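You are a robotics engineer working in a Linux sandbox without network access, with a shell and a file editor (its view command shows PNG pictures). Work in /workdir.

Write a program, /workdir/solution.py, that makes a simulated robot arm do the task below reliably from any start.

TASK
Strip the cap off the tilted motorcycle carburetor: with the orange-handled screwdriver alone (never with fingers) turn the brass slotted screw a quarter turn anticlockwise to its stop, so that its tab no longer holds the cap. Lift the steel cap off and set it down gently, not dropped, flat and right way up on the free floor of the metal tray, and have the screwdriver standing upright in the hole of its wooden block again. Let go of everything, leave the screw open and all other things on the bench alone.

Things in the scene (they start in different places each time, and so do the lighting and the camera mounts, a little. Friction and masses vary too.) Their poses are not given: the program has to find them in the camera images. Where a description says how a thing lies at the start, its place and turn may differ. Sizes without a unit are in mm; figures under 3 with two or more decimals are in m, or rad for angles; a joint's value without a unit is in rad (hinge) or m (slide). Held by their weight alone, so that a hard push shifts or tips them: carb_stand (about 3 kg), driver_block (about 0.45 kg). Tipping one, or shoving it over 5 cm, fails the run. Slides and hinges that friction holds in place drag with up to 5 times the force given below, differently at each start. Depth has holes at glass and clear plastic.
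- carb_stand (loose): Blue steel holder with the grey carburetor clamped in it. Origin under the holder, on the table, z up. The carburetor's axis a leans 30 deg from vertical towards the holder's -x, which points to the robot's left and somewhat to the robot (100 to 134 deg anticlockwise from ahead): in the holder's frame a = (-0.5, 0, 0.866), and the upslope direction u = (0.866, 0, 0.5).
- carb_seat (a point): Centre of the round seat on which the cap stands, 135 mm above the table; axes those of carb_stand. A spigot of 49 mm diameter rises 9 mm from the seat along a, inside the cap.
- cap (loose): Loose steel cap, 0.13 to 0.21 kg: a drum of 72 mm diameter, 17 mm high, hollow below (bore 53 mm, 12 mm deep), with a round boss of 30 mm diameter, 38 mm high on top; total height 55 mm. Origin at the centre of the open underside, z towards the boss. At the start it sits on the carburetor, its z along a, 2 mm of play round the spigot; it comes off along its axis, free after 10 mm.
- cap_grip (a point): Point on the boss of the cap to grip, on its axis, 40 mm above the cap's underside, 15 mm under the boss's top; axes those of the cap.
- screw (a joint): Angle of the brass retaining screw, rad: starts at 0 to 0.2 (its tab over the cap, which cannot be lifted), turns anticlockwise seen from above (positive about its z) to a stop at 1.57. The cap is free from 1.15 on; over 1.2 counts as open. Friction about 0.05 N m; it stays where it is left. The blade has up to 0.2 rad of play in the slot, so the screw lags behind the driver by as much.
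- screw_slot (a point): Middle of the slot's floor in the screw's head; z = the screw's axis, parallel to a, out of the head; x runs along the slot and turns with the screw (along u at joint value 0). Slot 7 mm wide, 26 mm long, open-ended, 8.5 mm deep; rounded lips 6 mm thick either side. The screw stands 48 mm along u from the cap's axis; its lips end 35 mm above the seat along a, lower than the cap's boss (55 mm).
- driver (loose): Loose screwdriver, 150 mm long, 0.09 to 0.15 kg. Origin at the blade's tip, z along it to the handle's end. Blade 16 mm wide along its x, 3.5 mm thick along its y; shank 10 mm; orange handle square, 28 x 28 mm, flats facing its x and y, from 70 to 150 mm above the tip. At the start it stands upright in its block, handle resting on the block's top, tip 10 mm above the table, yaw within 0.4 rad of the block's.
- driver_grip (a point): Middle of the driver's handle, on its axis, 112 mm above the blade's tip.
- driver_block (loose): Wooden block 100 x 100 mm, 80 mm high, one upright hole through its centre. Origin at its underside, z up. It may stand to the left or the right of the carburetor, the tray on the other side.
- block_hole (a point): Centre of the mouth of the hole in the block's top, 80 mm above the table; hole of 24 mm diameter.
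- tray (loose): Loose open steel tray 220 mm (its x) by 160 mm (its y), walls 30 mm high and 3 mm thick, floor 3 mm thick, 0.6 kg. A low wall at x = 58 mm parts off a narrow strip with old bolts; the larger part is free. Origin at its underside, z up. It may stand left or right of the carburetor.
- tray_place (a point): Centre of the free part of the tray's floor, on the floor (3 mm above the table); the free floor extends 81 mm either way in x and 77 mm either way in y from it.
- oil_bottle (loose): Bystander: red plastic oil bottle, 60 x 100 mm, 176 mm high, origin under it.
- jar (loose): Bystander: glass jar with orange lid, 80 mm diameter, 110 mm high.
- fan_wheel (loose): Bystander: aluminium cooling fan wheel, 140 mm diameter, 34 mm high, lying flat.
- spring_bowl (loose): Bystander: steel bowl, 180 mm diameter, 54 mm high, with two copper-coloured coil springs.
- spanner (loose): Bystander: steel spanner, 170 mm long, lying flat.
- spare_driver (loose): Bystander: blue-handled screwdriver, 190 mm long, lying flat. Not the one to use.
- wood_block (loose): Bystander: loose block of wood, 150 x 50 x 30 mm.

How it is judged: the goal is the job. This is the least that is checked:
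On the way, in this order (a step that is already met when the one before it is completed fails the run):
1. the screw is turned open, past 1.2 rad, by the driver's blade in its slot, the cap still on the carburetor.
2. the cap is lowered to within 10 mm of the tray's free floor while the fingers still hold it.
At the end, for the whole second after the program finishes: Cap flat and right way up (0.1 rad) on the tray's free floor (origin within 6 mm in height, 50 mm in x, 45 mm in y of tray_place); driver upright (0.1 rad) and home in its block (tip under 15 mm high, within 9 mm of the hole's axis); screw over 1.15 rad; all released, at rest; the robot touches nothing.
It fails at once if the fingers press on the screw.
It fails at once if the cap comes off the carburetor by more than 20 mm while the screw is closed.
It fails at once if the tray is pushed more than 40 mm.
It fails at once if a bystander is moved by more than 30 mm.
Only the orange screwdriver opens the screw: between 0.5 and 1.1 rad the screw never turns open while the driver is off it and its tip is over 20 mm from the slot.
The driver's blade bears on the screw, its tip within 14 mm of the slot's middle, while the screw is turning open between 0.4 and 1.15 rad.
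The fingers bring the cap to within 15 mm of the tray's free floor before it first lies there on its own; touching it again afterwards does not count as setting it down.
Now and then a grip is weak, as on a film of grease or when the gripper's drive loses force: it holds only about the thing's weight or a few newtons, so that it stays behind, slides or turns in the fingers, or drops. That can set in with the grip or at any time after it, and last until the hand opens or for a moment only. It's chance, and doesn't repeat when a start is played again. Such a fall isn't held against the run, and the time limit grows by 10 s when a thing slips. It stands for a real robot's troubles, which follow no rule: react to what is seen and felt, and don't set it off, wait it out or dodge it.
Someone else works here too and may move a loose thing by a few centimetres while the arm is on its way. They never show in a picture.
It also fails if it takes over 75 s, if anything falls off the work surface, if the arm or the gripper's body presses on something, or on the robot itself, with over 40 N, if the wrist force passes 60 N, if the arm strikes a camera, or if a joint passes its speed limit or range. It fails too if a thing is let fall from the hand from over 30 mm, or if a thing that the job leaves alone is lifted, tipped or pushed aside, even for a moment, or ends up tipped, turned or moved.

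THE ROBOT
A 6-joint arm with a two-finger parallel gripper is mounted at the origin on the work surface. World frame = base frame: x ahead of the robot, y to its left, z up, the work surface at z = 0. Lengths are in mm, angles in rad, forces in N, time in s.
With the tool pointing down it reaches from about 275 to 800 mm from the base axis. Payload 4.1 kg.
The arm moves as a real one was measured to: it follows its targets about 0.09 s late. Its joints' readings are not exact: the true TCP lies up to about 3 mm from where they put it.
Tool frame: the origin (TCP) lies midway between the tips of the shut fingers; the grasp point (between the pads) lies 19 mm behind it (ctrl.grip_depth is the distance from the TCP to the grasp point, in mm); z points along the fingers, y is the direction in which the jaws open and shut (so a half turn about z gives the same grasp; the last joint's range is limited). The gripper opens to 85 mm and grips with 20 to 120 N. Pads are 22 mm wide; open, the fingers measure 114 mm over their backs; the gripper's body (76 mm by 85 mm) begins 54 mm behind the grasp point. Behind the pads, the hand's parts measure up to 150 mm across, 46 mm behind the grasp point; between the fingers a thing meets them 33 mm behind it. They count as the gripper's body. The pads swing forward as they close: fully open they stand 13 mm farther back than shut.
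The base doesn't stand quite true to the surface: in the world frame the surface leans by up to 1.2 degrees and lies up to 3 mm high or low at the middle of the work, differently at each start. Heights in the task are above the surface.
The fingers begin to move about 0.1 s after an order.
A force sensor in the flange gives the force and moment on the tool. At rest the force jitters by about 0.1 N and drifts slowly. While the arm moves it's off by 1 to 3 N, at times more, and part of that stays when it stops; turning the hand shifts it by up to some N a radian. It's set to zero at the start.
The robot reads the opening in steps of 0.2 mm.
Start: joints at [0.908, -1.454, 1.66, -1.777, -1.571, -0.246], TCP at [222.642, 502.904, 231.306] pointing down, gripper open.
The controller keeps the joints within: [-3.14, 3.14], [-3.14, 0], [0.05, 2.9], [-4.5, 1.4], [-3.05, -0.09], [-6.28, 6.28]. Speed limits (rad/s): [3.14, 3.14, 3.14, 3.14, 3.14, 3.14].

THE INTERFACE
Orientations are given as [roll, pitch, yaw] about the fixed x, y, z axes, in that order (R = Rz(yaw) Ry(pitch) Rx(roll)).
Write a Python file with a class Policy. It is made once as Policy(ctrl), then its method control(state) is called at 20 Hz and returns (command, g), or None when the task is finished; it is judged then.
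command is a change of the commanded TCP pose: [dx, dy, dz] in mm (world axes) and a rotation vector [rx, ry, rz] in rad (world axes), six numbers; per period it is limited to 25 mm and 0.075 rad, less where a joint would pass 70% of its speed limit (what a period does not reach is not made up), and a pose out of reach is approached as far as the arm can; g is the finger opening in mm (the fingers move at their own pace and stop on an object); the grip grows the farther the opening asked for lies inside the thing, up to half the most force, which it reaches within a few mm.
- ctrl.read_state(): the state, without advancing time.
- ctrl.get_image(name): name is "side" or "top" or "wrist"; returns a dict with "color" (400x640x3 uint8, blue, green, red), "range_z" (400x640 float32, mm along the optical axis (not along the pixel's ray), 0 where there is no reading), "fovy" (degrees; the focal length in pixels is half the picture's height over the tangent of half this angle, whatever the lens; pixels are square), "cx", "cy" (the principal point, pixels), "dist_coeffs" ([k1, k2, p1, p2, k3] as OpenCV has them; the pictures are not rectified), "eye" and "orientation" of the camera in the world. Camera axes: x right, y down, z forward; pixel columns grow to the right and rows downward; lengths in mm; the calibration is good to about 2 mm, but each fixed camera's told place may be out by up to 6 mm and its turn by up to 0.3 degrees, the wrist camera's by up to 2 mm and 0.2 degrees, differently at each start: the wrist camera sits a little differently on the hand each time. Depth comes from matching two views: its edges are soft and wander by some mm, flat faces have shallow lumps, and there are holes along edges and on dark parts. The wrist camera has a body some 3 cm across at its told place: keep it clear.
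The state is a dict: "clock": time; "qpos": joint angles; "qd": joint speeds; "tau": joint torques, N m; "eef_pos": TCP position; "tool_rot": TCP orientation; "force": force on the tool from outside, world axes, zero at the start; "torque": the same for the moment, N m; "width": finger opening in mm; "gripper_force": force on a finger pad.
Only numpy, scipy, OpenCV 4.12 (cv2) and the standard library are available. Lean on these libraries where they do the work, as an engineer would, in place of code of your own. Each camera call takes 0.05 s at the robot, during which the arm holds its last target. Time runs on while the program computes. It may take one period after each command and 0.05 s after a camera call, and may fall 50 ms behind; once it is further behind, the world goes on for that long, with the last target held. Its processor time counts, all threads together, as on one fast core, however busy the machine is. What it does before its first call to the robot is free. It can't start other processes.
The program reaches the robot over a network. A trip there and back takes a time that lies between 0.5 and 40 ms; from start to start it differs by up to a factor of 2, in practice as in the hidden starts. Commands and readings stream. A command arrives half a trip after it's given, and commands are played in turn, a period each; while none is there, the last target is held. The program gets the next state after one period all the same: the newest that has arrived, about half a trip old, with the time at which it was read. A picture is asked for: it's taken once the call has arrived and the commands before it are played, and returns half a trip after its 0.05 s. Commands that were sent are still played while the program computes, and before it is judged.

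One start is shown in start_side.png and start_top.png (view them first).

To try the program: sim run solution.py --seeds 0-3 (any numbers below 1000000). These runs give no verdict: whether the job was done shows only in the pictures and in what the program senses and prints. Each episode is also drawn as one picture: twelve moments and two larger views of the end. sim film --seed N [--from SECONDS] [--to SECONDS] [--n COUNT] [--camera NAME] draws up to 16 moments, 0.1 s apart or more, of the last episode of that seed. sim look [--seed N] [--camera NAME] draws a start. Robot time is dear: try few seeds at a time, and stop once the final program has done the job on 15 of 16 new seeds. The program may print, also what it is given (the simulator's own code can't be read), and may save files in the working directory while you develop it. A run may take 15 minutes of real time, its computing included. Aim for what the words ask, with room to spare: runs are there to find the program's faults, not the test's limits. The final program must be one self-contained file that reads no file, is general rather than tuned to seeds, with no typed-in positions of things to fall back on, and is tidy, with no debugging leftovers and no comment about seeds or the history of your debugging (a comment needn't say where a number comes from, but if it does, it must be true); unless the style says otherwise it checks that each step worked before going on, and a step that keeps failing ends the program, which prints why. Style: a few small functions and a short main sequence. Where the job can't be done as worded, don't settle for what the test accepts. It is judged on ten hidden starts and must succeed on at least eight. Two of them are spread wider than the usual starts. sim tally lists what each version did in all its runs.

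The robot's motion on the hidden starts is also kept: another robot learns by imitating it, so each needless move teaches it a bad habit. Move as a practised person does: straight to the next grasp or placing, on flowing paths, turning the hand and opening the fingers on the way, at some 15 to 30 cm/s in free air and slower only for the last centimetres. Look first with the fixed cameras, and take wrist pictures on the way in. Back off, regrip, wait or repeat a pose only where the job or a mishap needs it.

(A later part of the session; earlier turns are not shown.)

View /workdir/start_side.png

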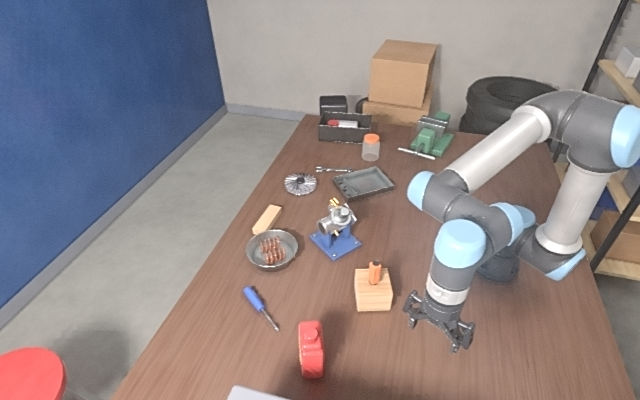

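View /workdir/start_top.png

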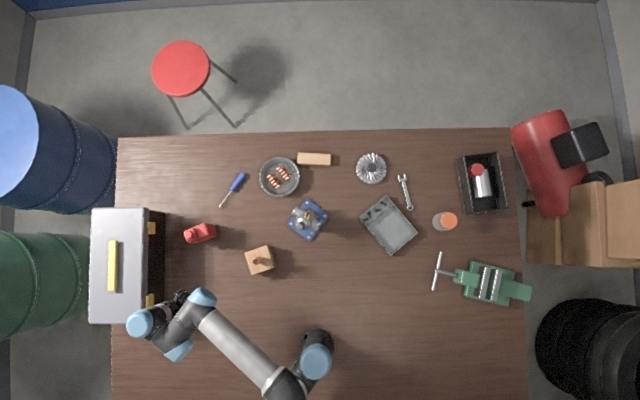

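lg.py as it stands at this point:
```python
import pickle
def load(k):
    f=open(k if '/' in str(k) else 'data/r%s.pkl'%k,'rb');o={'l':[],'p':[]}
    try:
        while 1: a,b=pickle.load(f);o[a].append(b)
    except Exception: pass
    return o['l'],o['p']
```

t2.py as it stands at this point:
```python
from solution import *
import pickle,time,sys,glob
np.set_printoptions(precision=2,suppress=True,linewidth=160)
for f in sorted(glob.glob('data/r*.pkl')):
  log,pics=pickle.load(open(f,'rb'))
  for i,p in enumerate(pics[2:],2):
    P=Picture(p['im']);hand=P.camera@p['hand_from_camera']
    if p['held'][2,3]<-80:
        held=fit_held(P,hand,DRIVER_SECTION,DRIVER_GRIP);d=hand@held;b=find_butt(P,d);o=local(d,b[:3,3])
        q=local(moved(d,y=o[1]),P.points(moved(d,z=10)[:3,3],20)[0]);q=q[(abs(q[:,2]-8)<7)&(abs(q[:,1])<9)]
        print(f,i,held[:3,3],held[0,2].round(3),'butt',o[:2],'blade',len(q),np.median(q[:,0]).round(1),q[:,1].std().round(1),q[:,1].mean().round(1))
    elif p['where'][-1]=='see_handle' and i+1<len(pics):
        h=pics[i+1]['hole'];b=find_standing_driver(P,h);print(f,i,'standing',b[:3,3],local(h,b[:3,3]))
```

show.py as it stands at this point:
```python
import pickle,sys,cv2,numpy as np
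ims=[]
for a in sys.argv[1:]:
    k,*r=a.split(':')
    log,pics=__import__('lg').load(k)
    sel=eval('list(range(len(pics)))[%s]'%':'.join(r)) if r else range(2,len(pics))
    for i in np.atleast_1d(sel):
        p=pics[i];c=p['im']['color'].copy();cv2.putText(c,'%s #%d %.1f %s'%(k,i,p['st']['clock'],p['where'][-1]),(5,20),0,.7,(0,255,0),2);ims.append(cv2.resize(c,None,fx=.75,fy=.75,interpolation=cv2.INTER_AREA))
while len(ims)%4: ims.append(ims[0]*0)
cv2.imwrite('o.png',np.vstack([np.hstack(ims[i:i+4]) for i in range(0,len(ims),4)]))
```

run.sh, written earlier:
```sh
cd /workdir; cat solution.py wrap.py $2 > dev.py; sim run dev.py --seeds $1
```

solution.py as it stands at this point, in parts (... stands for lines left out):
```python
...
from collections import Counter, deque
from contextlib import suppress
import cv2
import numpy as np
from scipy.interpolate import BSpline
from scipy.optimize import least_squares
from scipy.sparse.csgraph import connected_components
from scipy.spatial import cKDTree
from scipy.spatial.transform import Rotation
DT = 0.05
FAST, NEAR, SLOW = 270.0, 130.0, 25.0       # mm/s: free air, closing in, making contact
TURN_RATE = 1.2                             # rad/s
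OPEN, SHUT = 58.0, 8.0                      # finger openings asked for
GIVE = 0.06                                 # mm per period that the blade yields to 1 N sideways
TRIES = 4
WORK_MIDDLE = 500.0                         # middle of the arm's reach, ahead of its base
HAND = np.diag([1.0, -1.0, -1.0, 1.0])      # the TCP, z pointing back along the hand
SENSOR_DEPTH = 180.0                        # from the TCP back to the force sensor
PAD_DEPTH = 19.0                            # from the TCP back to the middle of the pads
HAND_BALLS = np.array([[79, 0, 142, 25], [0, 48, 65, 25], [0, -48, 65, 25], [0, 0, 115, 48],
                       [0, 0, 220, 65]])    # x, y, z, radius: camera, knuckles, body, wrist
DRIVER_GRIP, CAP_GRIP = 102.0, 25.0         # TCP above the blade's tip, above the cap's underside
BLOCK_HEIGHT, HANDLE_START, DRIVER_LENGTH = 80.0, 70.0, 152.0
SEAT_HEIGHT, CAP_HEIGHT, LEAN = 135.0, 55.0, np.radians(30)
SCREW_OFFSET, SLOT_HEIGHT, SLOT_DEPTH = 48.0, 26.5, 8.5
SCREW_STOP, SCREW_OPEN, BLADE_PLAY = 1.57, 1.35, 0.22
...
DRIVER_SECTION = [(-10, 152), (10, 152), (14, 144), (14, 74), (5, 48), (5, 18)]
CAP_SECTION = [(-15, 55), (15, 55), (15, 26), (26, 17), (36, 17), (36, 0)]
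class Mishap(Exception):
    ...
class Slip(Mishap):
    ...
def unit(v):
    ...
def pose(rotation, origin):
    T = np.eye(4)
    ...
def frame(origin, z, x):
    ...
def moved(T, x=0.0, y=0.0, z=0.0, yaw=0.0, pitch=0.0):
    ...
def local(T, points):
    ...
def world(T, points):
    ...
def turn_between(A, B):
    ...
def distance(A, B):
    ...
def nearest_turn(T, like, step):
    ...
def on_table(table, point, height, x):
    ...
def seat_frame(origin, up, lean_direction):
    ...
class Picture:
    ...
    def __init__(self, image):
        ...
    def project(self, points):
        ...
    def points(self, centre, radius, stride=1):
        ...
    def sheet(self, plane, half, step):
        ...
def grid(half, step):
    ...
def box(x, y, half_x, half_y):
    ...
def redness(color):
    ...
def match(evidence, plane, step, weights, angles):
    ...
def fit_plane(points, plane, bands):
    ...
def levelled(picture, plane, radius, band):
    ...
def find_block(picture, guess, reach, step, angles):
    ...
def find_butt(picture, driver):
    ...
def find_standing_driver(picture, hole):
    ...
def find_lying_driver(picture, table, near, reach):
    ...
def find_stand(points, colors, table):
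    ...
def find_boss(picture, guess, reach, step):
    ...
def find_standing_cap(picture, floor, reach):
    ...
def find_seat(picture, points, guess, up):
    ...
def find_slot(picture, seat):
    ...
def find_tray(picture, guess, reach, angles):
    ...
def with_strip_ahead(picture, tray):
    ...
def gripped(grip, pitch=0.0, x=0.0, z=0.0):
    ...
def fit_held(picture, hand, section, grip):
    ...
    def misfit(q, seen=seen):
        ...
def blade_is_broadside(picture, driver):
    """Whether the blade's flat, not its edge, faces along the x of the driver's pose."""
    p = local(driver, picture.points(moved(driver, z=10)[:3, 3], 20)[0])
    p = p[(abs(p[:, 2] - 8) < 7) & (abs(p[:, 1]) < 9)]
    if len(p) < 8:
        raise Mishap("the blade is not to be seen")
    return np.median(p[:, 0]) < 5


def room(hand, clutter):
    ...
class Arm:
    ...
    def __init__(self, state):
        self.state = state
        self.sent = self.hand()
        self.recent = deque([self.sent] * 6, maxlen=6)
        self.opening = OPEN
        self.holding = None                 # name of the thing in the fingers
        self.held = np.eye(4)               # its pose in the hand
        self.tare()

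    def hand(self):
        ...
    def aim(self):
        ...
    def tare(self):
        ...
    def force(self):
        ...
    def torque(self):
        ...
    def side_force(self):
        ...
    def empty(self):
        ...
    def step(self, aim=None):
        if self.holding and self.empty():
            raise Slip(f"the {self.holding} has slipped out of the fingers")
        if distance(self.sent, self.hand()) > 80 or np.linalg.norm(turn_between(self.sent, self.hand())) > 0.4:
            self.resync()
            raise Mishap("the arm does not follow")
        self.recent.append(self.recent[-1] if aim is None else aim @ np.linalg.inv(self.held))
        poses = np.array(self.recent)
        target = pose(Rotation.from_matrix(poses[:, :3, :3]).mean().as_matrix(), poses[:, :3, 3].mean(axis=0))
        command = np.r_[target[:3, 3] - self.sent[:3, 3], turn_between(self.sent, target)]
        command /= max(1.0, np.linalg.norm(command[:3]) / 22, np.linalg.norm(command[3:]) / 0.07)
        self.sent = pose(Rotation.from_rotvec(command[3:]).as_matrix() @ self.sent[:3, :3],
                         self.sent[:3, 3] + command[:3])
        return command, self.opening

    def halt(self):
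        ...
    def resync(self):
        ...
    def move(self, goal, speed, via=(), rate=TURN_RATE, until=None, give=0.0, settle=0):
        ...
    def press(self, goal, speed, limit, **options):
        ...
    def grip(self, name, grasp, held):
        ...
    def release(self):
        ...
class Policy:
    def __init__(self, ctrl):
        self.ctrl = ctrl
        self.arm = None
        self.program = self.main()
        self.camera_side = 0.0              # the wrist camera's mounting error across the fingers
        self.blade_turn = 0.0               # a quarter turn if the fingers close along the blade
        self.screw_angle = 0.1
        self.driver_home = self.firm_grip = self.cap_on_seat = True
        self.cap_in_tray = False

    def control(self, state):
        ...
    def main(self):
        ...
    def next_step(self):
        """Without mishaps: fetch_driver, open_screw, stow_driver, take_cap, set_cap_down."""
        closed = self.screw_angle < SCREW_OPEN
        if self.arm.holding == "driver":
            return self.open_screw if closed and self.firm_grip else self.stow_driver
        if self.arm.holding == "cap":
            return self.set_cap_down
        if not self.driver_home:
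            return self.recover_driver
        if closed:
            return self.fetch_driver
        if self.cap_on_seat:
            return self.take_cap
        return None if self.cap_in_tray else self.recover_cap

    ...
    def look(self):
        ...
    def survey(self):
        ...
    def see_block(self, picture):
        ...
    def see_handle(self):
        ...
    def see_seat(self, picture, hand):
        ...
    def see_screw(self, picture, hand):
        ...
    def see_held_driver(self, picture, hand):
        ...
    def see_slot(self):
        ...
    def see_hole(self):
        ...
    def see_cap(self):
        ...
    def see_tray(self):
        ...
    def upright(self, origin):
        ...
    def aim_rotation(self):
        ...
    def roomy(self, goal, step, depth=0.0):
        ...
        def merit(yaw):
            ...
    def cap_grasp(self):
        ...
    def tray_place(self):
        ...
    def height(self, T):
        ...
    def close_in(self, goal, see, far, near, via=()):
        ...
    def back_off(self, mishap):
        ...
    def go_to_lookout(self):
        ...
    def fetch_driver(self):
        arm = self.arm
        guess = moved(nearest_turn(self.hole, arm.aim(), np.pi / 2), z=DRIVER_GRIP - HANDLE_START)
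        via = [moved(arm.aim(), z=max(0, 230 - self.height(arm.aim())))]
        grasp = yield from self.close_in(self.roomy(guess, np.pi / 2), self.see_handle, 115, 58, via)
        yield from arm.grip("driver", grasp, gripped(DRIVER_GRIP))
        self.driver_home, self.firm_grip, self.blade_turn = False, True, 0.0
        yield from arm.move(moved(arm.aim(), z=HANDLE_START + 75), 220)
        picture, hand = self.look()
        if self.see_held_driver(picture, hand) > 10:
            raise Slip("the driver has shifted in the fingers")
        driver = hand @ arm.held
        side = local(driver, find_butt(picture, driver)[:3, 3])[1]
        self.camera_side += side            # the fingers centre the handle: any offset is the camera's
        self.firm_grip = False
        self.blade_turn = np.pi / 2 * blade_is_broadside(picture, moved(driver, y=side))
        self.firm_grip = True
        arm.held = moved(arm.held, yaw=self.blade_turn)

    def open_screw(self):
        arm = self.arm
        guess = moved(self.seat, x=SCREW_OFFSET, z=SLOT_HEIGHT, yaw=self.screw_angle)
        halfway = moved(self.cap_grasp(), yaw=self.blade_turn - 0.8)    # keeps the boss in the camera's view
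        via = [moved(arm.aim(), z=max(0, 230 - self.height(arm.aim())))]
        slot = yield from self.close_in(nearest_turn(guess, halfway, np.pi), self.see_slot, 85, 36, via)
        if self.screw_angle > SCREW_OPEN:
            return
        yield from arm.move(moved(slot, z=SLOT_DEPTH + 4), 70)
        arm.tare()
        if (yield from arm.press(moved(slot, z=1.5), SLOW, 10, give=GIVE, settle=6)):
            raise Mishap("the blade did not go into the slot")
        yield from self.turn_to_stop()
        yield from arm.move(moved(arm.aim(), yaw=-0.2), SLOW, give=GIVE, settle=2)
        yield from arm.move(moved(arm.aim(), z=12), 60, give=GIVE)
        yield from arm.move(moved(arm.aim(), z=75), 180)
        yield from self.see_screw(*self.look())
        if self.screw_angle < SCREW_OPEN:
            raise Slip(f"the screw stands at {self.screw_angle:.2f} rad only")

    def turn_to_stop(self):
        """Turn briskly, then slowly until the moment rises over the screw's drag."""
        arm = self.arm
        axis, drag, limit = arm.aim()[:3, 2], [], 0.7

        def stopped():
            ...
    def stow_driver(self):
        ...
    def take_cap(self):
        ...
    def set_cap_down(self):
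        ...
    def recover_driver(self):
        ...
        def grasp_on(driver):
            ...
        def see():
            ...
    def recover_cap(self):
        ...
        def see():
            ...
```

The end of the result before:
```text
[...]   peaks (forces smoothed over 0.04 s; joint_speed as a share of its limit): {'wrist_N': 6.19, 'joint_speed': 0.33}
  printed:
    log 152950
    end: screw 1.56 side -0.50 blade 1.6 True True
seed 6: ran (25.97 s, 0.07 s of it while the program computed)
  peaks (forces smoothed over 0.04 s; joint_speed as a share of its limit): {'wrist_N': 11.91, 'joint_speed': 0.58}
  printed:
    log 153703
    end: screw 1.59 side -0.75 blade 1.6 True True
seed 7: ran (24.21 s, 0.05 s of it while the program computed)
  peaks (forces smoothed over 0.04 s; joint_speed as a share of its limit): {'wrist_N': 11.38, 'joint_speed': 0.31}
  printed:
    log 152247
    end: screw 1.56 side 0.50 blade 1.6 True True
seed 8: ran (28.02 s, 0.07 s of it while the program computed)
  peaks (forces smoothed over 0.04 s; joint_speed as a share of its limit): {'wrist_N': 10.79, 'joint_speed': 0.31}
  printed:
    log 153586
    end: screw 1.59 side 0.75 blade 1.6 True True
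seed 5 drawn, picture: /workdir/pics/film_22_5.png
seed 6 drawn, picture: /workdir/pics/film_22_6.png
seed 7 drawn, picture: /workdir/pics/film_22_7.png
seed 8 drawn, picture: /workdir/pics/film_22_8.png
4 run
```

```bash
cd /workdir; cat > t2.py <<'E'
from solution import *
from lg import load
import sys,glob
np.set_printoptions(precision=2,suppress=True,linewidth=160)
ims=[]
for f in sorted(glob.glob('data/r*.pkl')):
  log,pics=load(f);n=0
  for i,p in enumerate(pics[2:],2):
    P=Picture(p['im']);hand=P.camera@p['hand_from_camera']
    if p['holding']=='driver' and n<2:
        n+=1
        held=fit_held(P,hand,DRIVER_SECTION,DRIVER_GRIP);d=hand@held;b=find_butt(P,d);o=local(d,b[:3,3]);d=moved(d,y=o[1])
        q=local(d,P.points(moved(d,z=10)[:3,3],20)[0]);q=q[(abs(q[:,2]-8)<7)&(abs(q[:,1])<9)]
        print(f,i,held[:3,3],held[0,2].round(3),'butt',o[:2],'blade',len(q),np.median(q[:,0]).round(1),q[:,1].std().round(1),q[:,1].mean().round(1))
        z=P.depth[185:245,300:360];c=cv2.applyColorMap(np.uint8(np.clip((z-200)*2.5,0,255)),cv2.COLORMAP_TURBO);c[z==0]=0
        ims.append(np.vstack([cv2.resize(x,None,fx=5,fy=5,interpolation=0) for x in(P.color[185:245,300:360],c)]))
while len(ims)%6: ims.append(ims[0]*0)
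cv2.imwrite('o.png',np.vstack([np.hstack(ims[i:i+6]) for i in range(0,len(ims),6)]))
E
python3 t2.py
```

View /workdir/o.png

```text
data/r152247.pkl 4 [   0.31    0.   -102.01] -0.005 butt [0.75 0.5 ] blade 44 1.4 5.5 -1.7
data/r152247.pkl 5 [  -0.05    0.   -101.95] -0.002 butt [1.  0.5] blade 28 2.1 4.8 -0.5
data/r152950.pkl 4 [  -1.33    0.   -102.45] 0.004 butt [ 1.  -0.5] blade 45 1.7 5.1 -0.8
data/r152950.pkl 5 [  -1.34    0.   -102.36] 0.005 butt [ 0.5  -0.25] blade 26 2.7 3.9 0.5
data/r153586.pkl 4 [  -1.71    0.   -102.04] 0.008 butt [0.75 0.75] blade 65 2.1 5.4 -1.7
data/r153586.pkl 5 [  -1.89    0.   -102.01] 0.01 butt [0.75 0.75] blade 26 2.1 4.9 -3.1
data/r153703.pkl 4 [  -1.51    0.   -102.39] 0.007 butt [ 0.5  -0.75] blade 49 2.9 5.3 1.8
data/r153703.pkl 5 [  -1.29    0.   -102.23] 0.005 butt [ 0.75 -0.75] blade 47 2.7 5.1 -0.1
data/r153951.pkl 4 [  -0.78    0.   -102.6 ] 0.0 butt [ 0.75 -0.25] blade 14 3.1 1.8 1.5
data/r153951.pkl 5 [  -1.11    0.   -102.49] 0.003 butt [ 1. -0.] blade 17 2.5 2.5 -0.7
data/r154771.pkl 4 [  -0.39    0.   -101.91] 0.0 butt [ 0.75 -0.25] blade 55 2.4 5.4 -0.4
data/r154771.pkl 5 [  -0.16    0.   -101.7 ] -0.001 butt [ 1. -0.] blade 27 2.5 4.5 -0.4
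```

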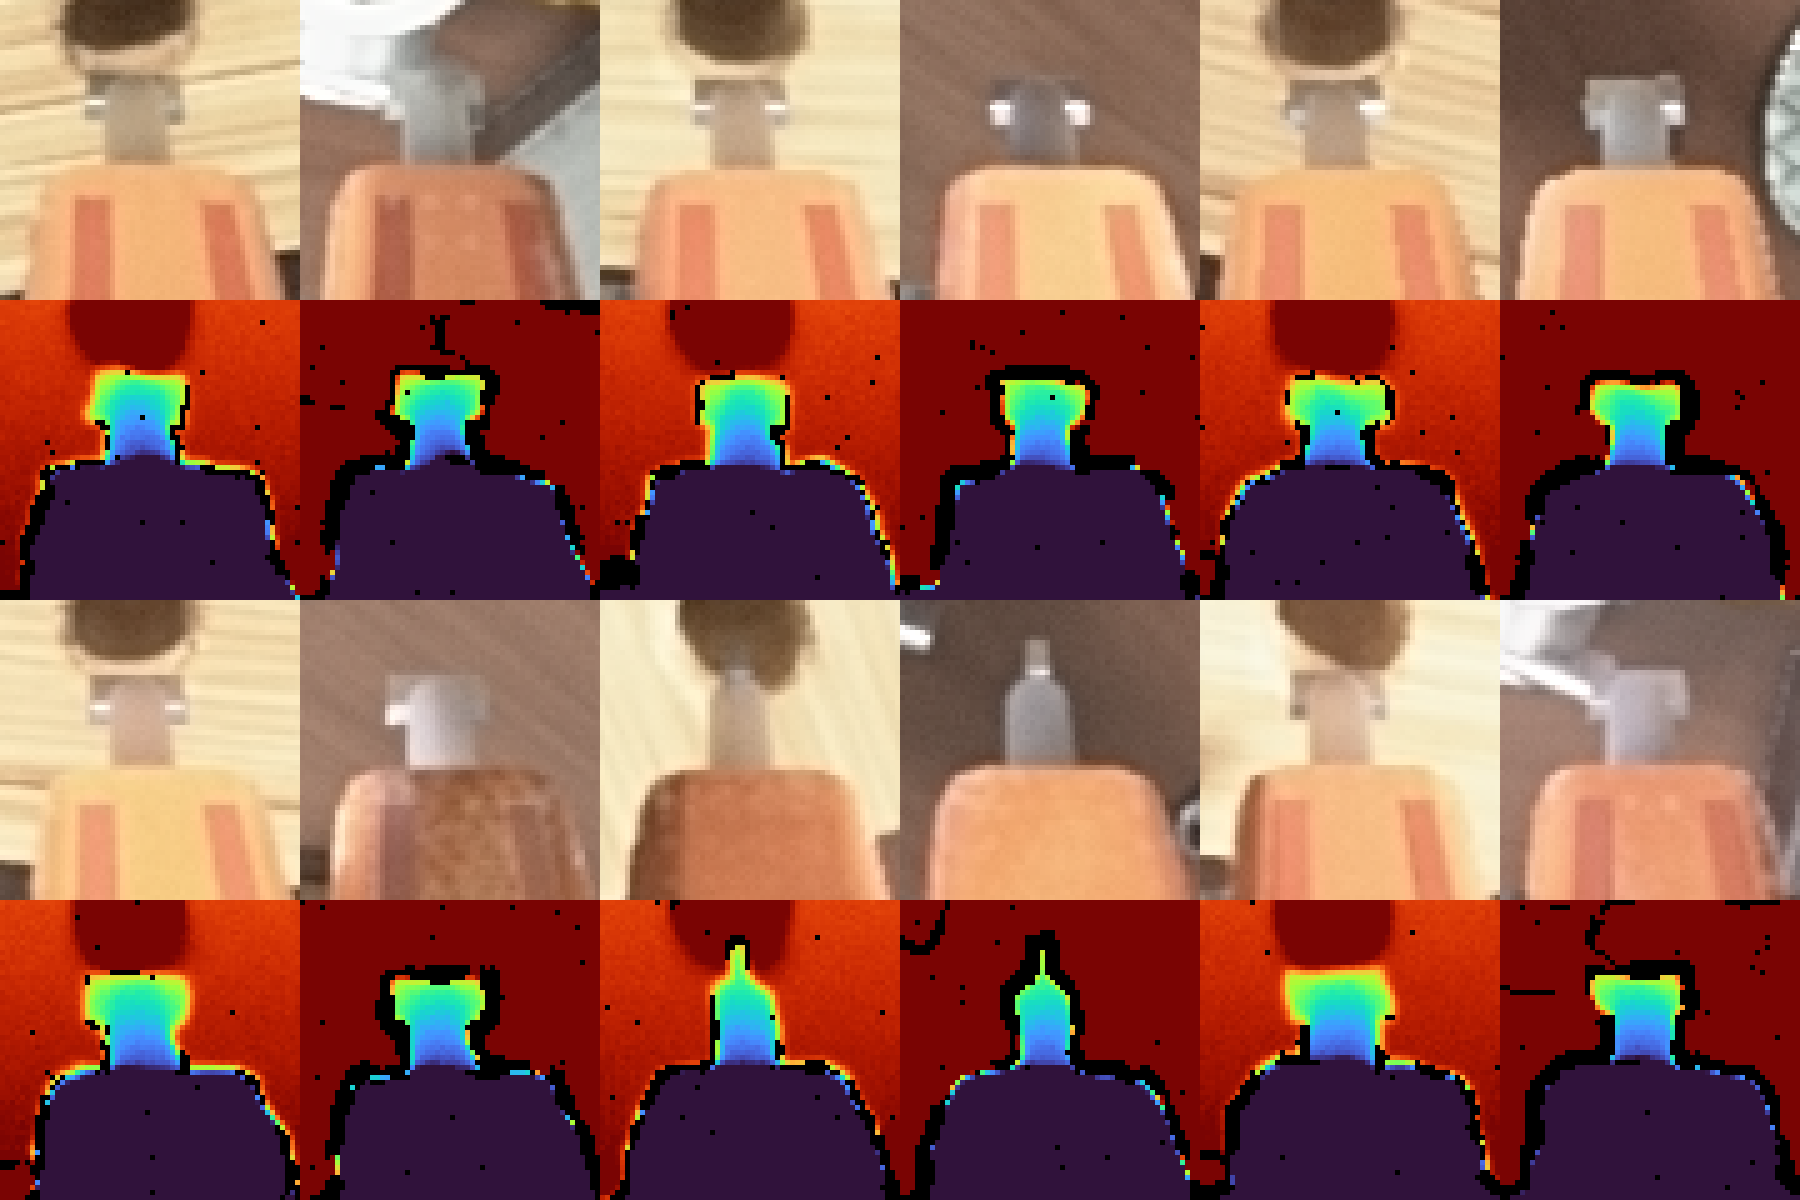

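```bash
cd /workdir; python3 - <<'E'
s=open('solution.py').read()
a=s.index("    p = local(driver, picture.points(moved(driver, z=10)");b=s.index("def room(")
s=s[:a]+'''    _, behind = picture.sheet(moved(driver, z=2, pitch=np.pi / 2), 12, 0.5)
    last_bit = abs(grid(12, 0.5)[0][0]) <= 6
    width = 0.5 * np.sum(behind[:, last_bit] < 14, axis=0).mean()
    return width > 10.5


'''+s[b:]
s=s.replace('''        self.firm_grip = False
        self.blade_turn = np.pi / 2 * blade_is_broadside(picture, moved(driver, y=side))
        self.firm_grip = True
''','''        self.blade_turn = np.pi / 2 * blade_is_broadside(picture, moved(driver, y=side))
''')
open('solution.py','w').write(s)
E
cat > t2.py <<'E'
from solution import *
from lg import load
import sys,glob
np.set_printoptions(precision=1,suppress=True,linewidth=200)
for f in sorted(glob.glob('data/r*.pkl')):
  log,pics=load(f);print(f)
  for i,p in enumerate(pics[2:],2):
    if p['holding']=='driver' and (i<6 or p['where'][-1]=='fetch_driver'):
        P=Picture(p['im']);hand=P.camera@p['hand_from_camera'];d=hand@fit_held(P,hand,DRIVER_SECTION,DRIVER_GRIP)
        _,b=P.sheet(moved(d,z=2,pitch=np.pi/2),12,.5);w=.5*np.sum(b<14,axis=0);print('  ',i,w[::4],w[12:37].mean().round(1))
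  T=[l for l in log if any('turn_to_stop' in a for a in l['at'])]
  if T:
    R0=Rotation.from_euler('xyz',T[0]['tool_rot']);a=-R0.as_matrix()[:,2]
    print('  angles',np.round([p['screw_angle'] for p in pics[6:9]],2).tolist(),' '.join('%.2f:%.2f'%((Rotation.from_euler('xyz',l['tool_rot'])*R0.inv()).as_rotvec()@a,-(l['torque']-l['m0'])@a) for l in T[6:14:2]+T[-9::2]))
  ph={}
  for l in log:
    if l['at']: ph.setdefault(l['at'][0].split(':')[0],[]).append((l['clock'],np.linalg.norm(l['force']),l['cpu']))
  print('  ',{k:(round(v[-1][0]-v[0][0],1),round(float(max(x[1] for x in v)),1),round(max(x[2] for x in v)*1000)) for k,v in ph.items()})
E
python3 t2.py; python3 show.py 153586 153703:12:
```

View /workdir/o.png

```text
data/r152247.pkl
   4 [14.  14.5 15.  15.  15.  15.  15.5 15.5 15.5  5.   0.   0.   0. ] 14.0
   5 [14.  14.  14.  14.  12.  14.  14.5 14.5 10.  10.   0.   0.   0. ] 12.8
  angles [0.0, 0.0, 1.56] 0.07:0.03 0.16:0.01 0.25:0.03 0.35:0.13 1.73:0.16 1.80:0.13 1.85:0.15 1.90:0.13 1.94:0.23
   {'survey': (0.0, 0.0, 825), 'fetch_driver': (3.6, 3.1, 137), 'open_screw': (6.7, 5.2, 130), 'stow_driver': (4.1, 4.4, 150), 'take_cap': (3.3, 15.7, 70), 'set_cap_down': (4.3, 11.7, 136)}
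data/r152950.pkl
   4 [13.5 14.  13.5 13.5 14.  14.  15.  14.5 15.5 14.   5.5  0.   0. ] 14.4
   5 [12.5 12.5 13.5 13.5 12.5 13.  14.  14.  14.  11.   0.   0.   0. ] 13.2
  angles [0.0, 0.0, 1.56] 0.08:0.03 0.17:0.02 0.27:0.03 0.37:0.16 1.71:0.24 1.78:0.26 1.84:0.24 1.89:0.25 1.93:0.32
   {'survey': (0.0, 0.0, 1139), 'fetch_driver': (5.6, 3.0, 157), 'open_screw': (7.0, 5.1, 112), 'stow_driver': (4.6, 5.1, 214), 'take_cap': (4.0, 4.3, 122), 'set_cap_down': (4.6, 8.3, 74)}
data/r153586.pkl
   4 [14.5 15.5 16.  16.  16.  16.  16.5 16.5 16.5 15.  15.   3.5  0. ] 16.2
   5 [13.  14.  14.  15.  15.  14.5 15.5 14.5 13.5 15.   3.   0.   0. ] 14.8
  angles [0.03, 0.0, 1.59] 0.08:0.01 0.16:0.03 0.26:0.04 0.36:0.16 1.70:0.10 1.78:0.08 1.84:0.07 1.89:0.13 1.93:0.25
   {'survey': (0.0, 0.0, 916), 'fetch_driver': (5.8, 14.0, 131), 'open_screw': (7.1, 7.7, 125), 'stow_driver': (4.7, 7.2, 131), 'take_cap': (4.0, 6.8, 48), 'set_cap_down': (4.4, 12.5, 76)}
data/r153703.pkl
   4 [15.5 15.5 16.5 17.5 17.5 17.5 17.5 18.  18.5 17.5 15.5 16.   1. ] 17.7
   5 [14.  14.  15.  15.  15.  15.  16.5 15.5 15.5 11.   0.   0.   0. ] 14.7
  angles [-0.03, 0.0, 1.59] 0.08:0.00 0.16:0.02 0.26:0.03 0.36:0.11 1.65:0.20 1.74:0.18 1.81:0.17 1.86:0.19 1.91:0.28
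   {'survey': (0.0, 0.0, 699), 'fetch_driver': (5.2, 9.0, 136), 'open_screw': (6.4, 5.4, 115), 'stow_driver': (4.1, 6.3, 147), 'take_cap': (3.4, 5.6, 80), 'set_cap_down': (4.8, 15.2, 72)}
data/r153951.pkl
   4 [ 9.5  9.5  9.5 10.  10.  10.   8.5  8.5  7.5  5.5  4.5  4.   3. ] 8.6
   5 [8.5 9.  9.  9.  9.  8.  7.5 6.  3.5 3.5 2.5 1.  1. ] 6.7
   {'survey': (0.0, 0.0, 633), 'fetch_driver': (5.3, 4.1, 135), 'open_screw': (10.1, 4.7, 236), 'back_off': (5.2, 19.6, 4)}
data/r154771.pkl
   4 [15.5 16.5 16.5 17.  17.  17.5 17.  17.  17.  17.  17.5 18.   1.5] 17.1
   5 [10.5 13.  14.  14.  14.  14.5 15.5 15.5  9.   8.5  0.   0.   0. ] 13.7
  angles [0.15, 0.21, 1.59] 0.08:-0.02 0.17:-0.01 0.27:0.03 0.37:0.07 1.50:0.04 1.57:0.04 1.63:0.03 1.67:0.04 1.72:0.16
   {'survey': (0.0, 0.0, 482), 'fetch_driver': (3.4, 5.1, 189), 'open_screw': (6.7, 5.1, 131), 'stow_driver': (4.3, 10.2, 221), 'take_cap': (3.4, 4.8, 54), 'set_cap_down': (4.5, 12.0, 56)}
```

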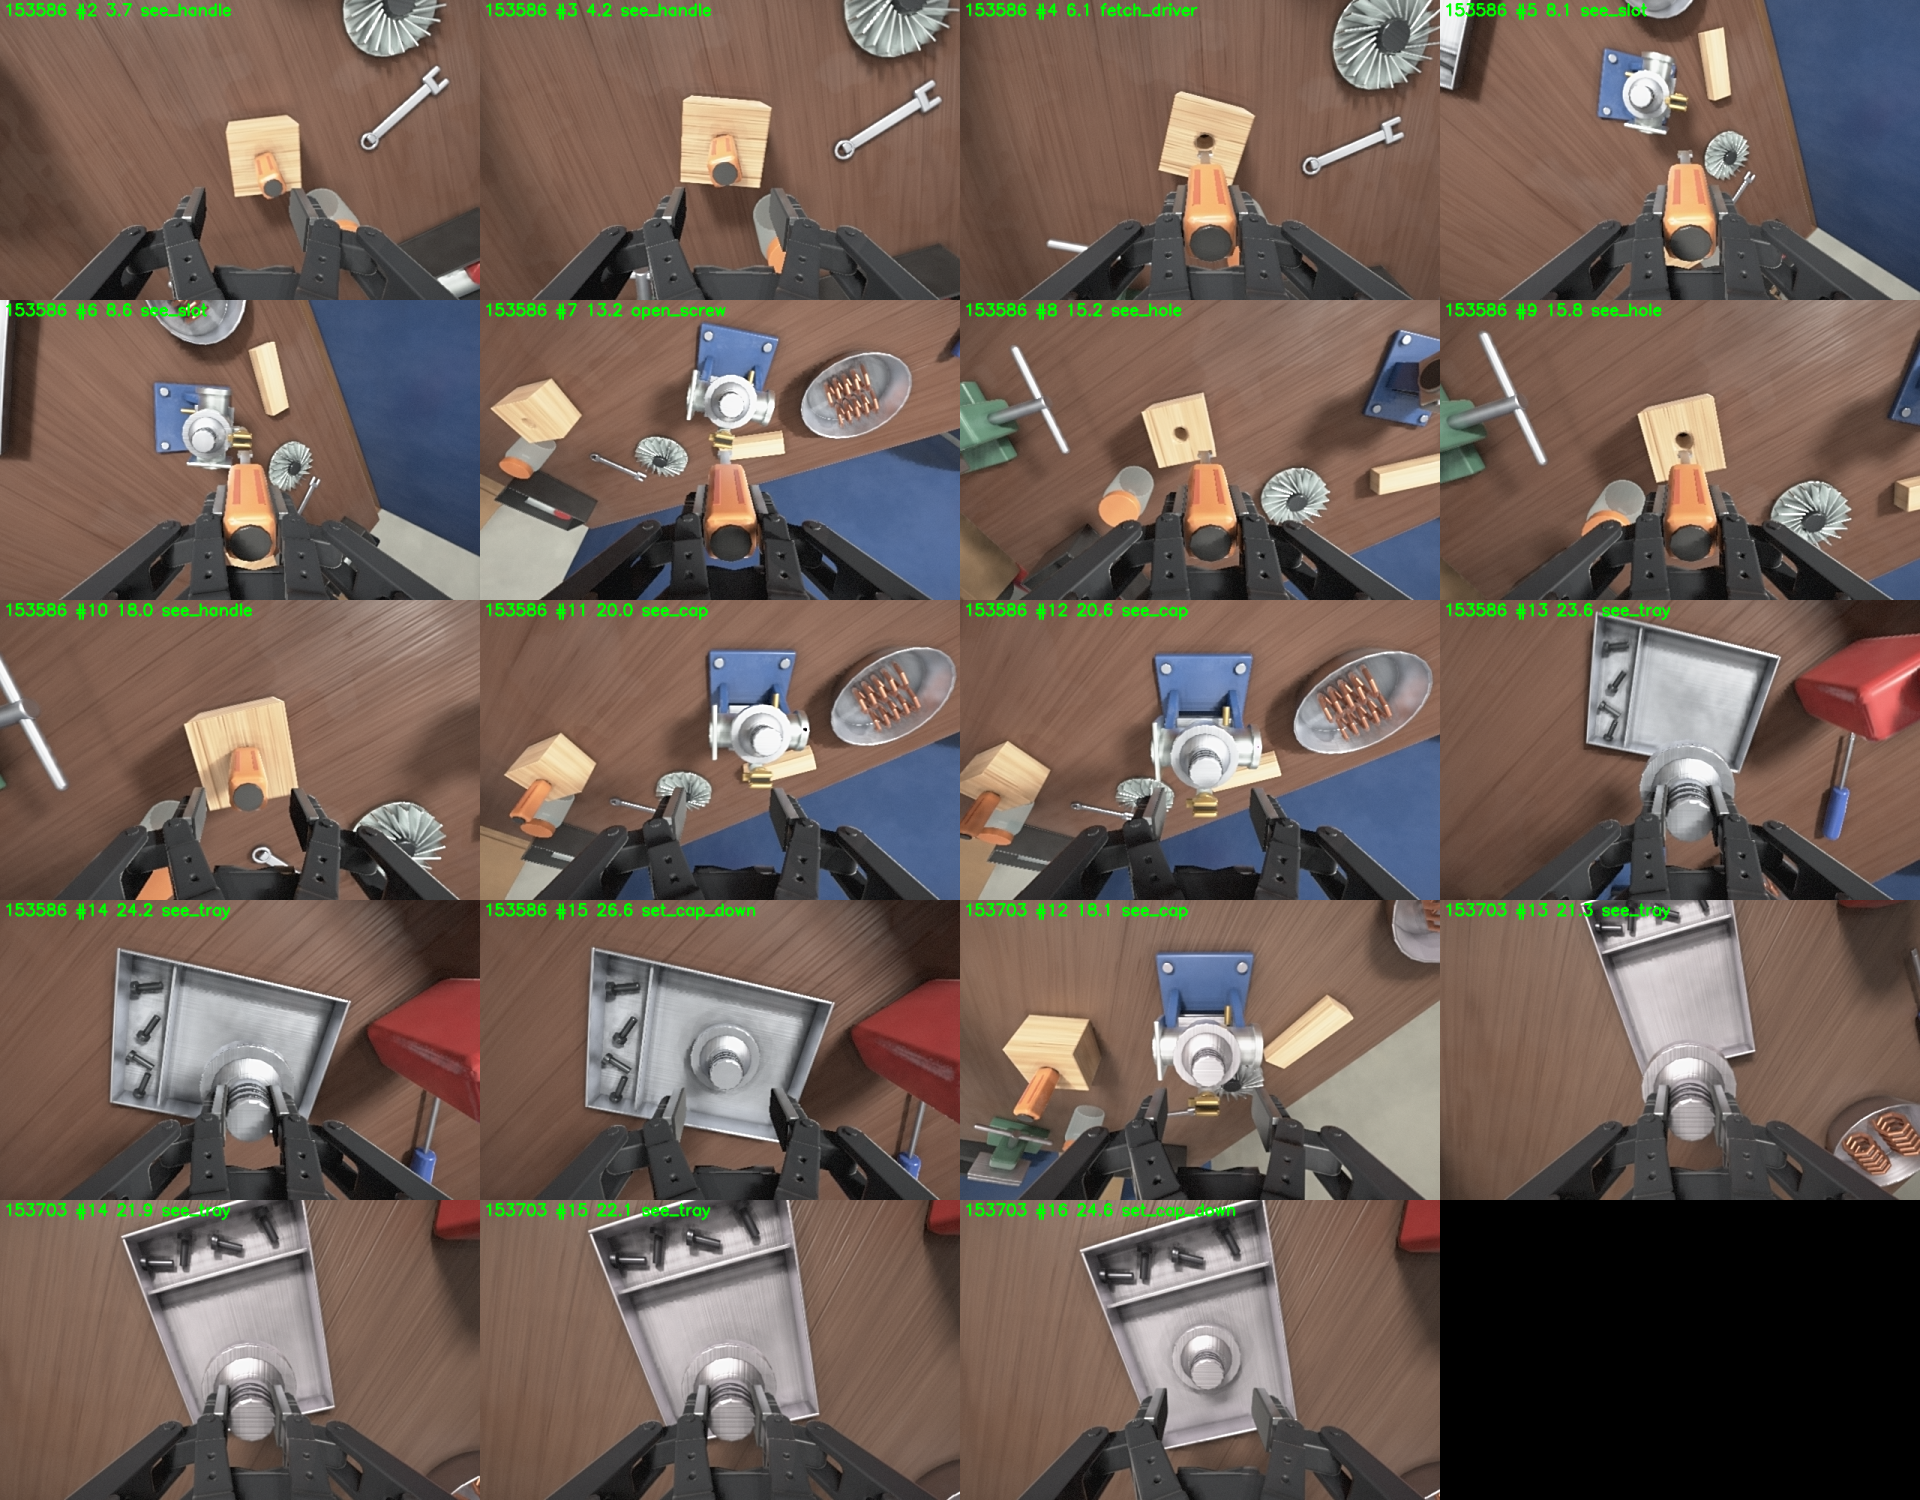

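```bash
cd /workdir; python3 - <<'E'
s=open('solution.py').read()
def rep(a,b):
    global s
    assert s.count(a)==1,(s.count(a),a)
    s=s.replace(a,b)
rep("width > 10.5","width > 11.5")
rep('''        self.recent.append(self.recent[-1] if aim''','''        was_pressed, self.pressed = self.pressed, np.linalg.norm(self.state["force"]) > 28
        if self.pressed and not was_pressed:
            self.halt()
            raise Mishap("the hand has bumped into something")
        self.recent.append(self.recent[-1] if aim''')
rep('''        self.holding = None     ''','''        self.pressed = False
        self.holding = None     ''')
rep('''            raise Mishap("the blade did not go into the slot")
''','''            self.missed_slot += 1
            self.firm_grip = self.missed_slot != 2      # after two misses, try with a fresh grip
            raise Mishap("the blade did not go into the slot")
''')
rep('''        self.screw_angle = 0.1
''','''        self.screw_angle = 0.1
        self.missed_slot = 0
''')
open('solution.py','w').write(s)
E
cat > drop.py <<'E'
_n={}
def FAULT(s,st,r):
    for step,when in (('open_screw',7),('set_cap_down',24)):
        if s.at and s.at[0].startswith(step): _n[step]=_n.get(step,0)+1
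        elif _n.get(step,0)>=when: _n[step]+=1
        if when<=_n.get(step,0)<when+3: return r[0],50
    return r
E
rm data/r*.pkl; bash run.sh 3 edge.py; bash run.sh 5-6 drop.py
```

```text
seed 3: ran (26.02 s)
  peaks (forces smoothed over 0.04 s; joint_speed as a share of its limit): {'wrist_N': 8.58, 'joint_speed': 0.53}
  printed:
    log 153951
    end: screw 1.65 side -0.25 blade 0.0 True True
seed 3 drawn, picture: /workdir/pics/film_23_3.png
1 run
seed 5: ran (21.02 s)
  peaks (forces smoothed over 0.04 s; joint_speed as a share of its limit): {'wrist_N': 4.61, 'joint_speed': 0.53}
  printed:
    log 152950
    6.7 s, open_screw: the driver has slipped out of the fingers
    15.9 s, stow_driver: the driver's block is not to be seen
    17.2 s, stow_driver: the driver's block is not to be seen
    18.5 s, stow_driver: the driver's block is not to be seen
    19.7 s, stow_driver: the driver's block is not to be seen
    Giving up: stow_driver failed 4 times.
    end: screw 0.10 side -0.50 blade 0.0 False False
seed 6: ran (20.8 s)
  peaks (forces smoothed over 0.04 s; joint_speed as a share of its limit): {'wrist_N': 3.59, 'joint_speed': 0.59}
  printed:
    log 153703
    6.3 s, open_screw: the driver has slipped out of the fingers
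    10.0 s, recover_driver: the fallen driver is not to be seen
    13.1 s, recover_driver: the fallen driver is not to be seen
    16.2 s, recover_driver: the fallen driver is not to be seen
    19.4 s, recover_driver: the fallen driver is not to be seen
    Giving up: recover_driver failed 4 times.
    end: screw 0.10 side -0.75 blade 1.6 False False
seed 5 drawn, picture: /workdir/pics/film_25_5.png
seed 6 drawn, picture: /workdir/pics/film_25_6.png
2 run
```

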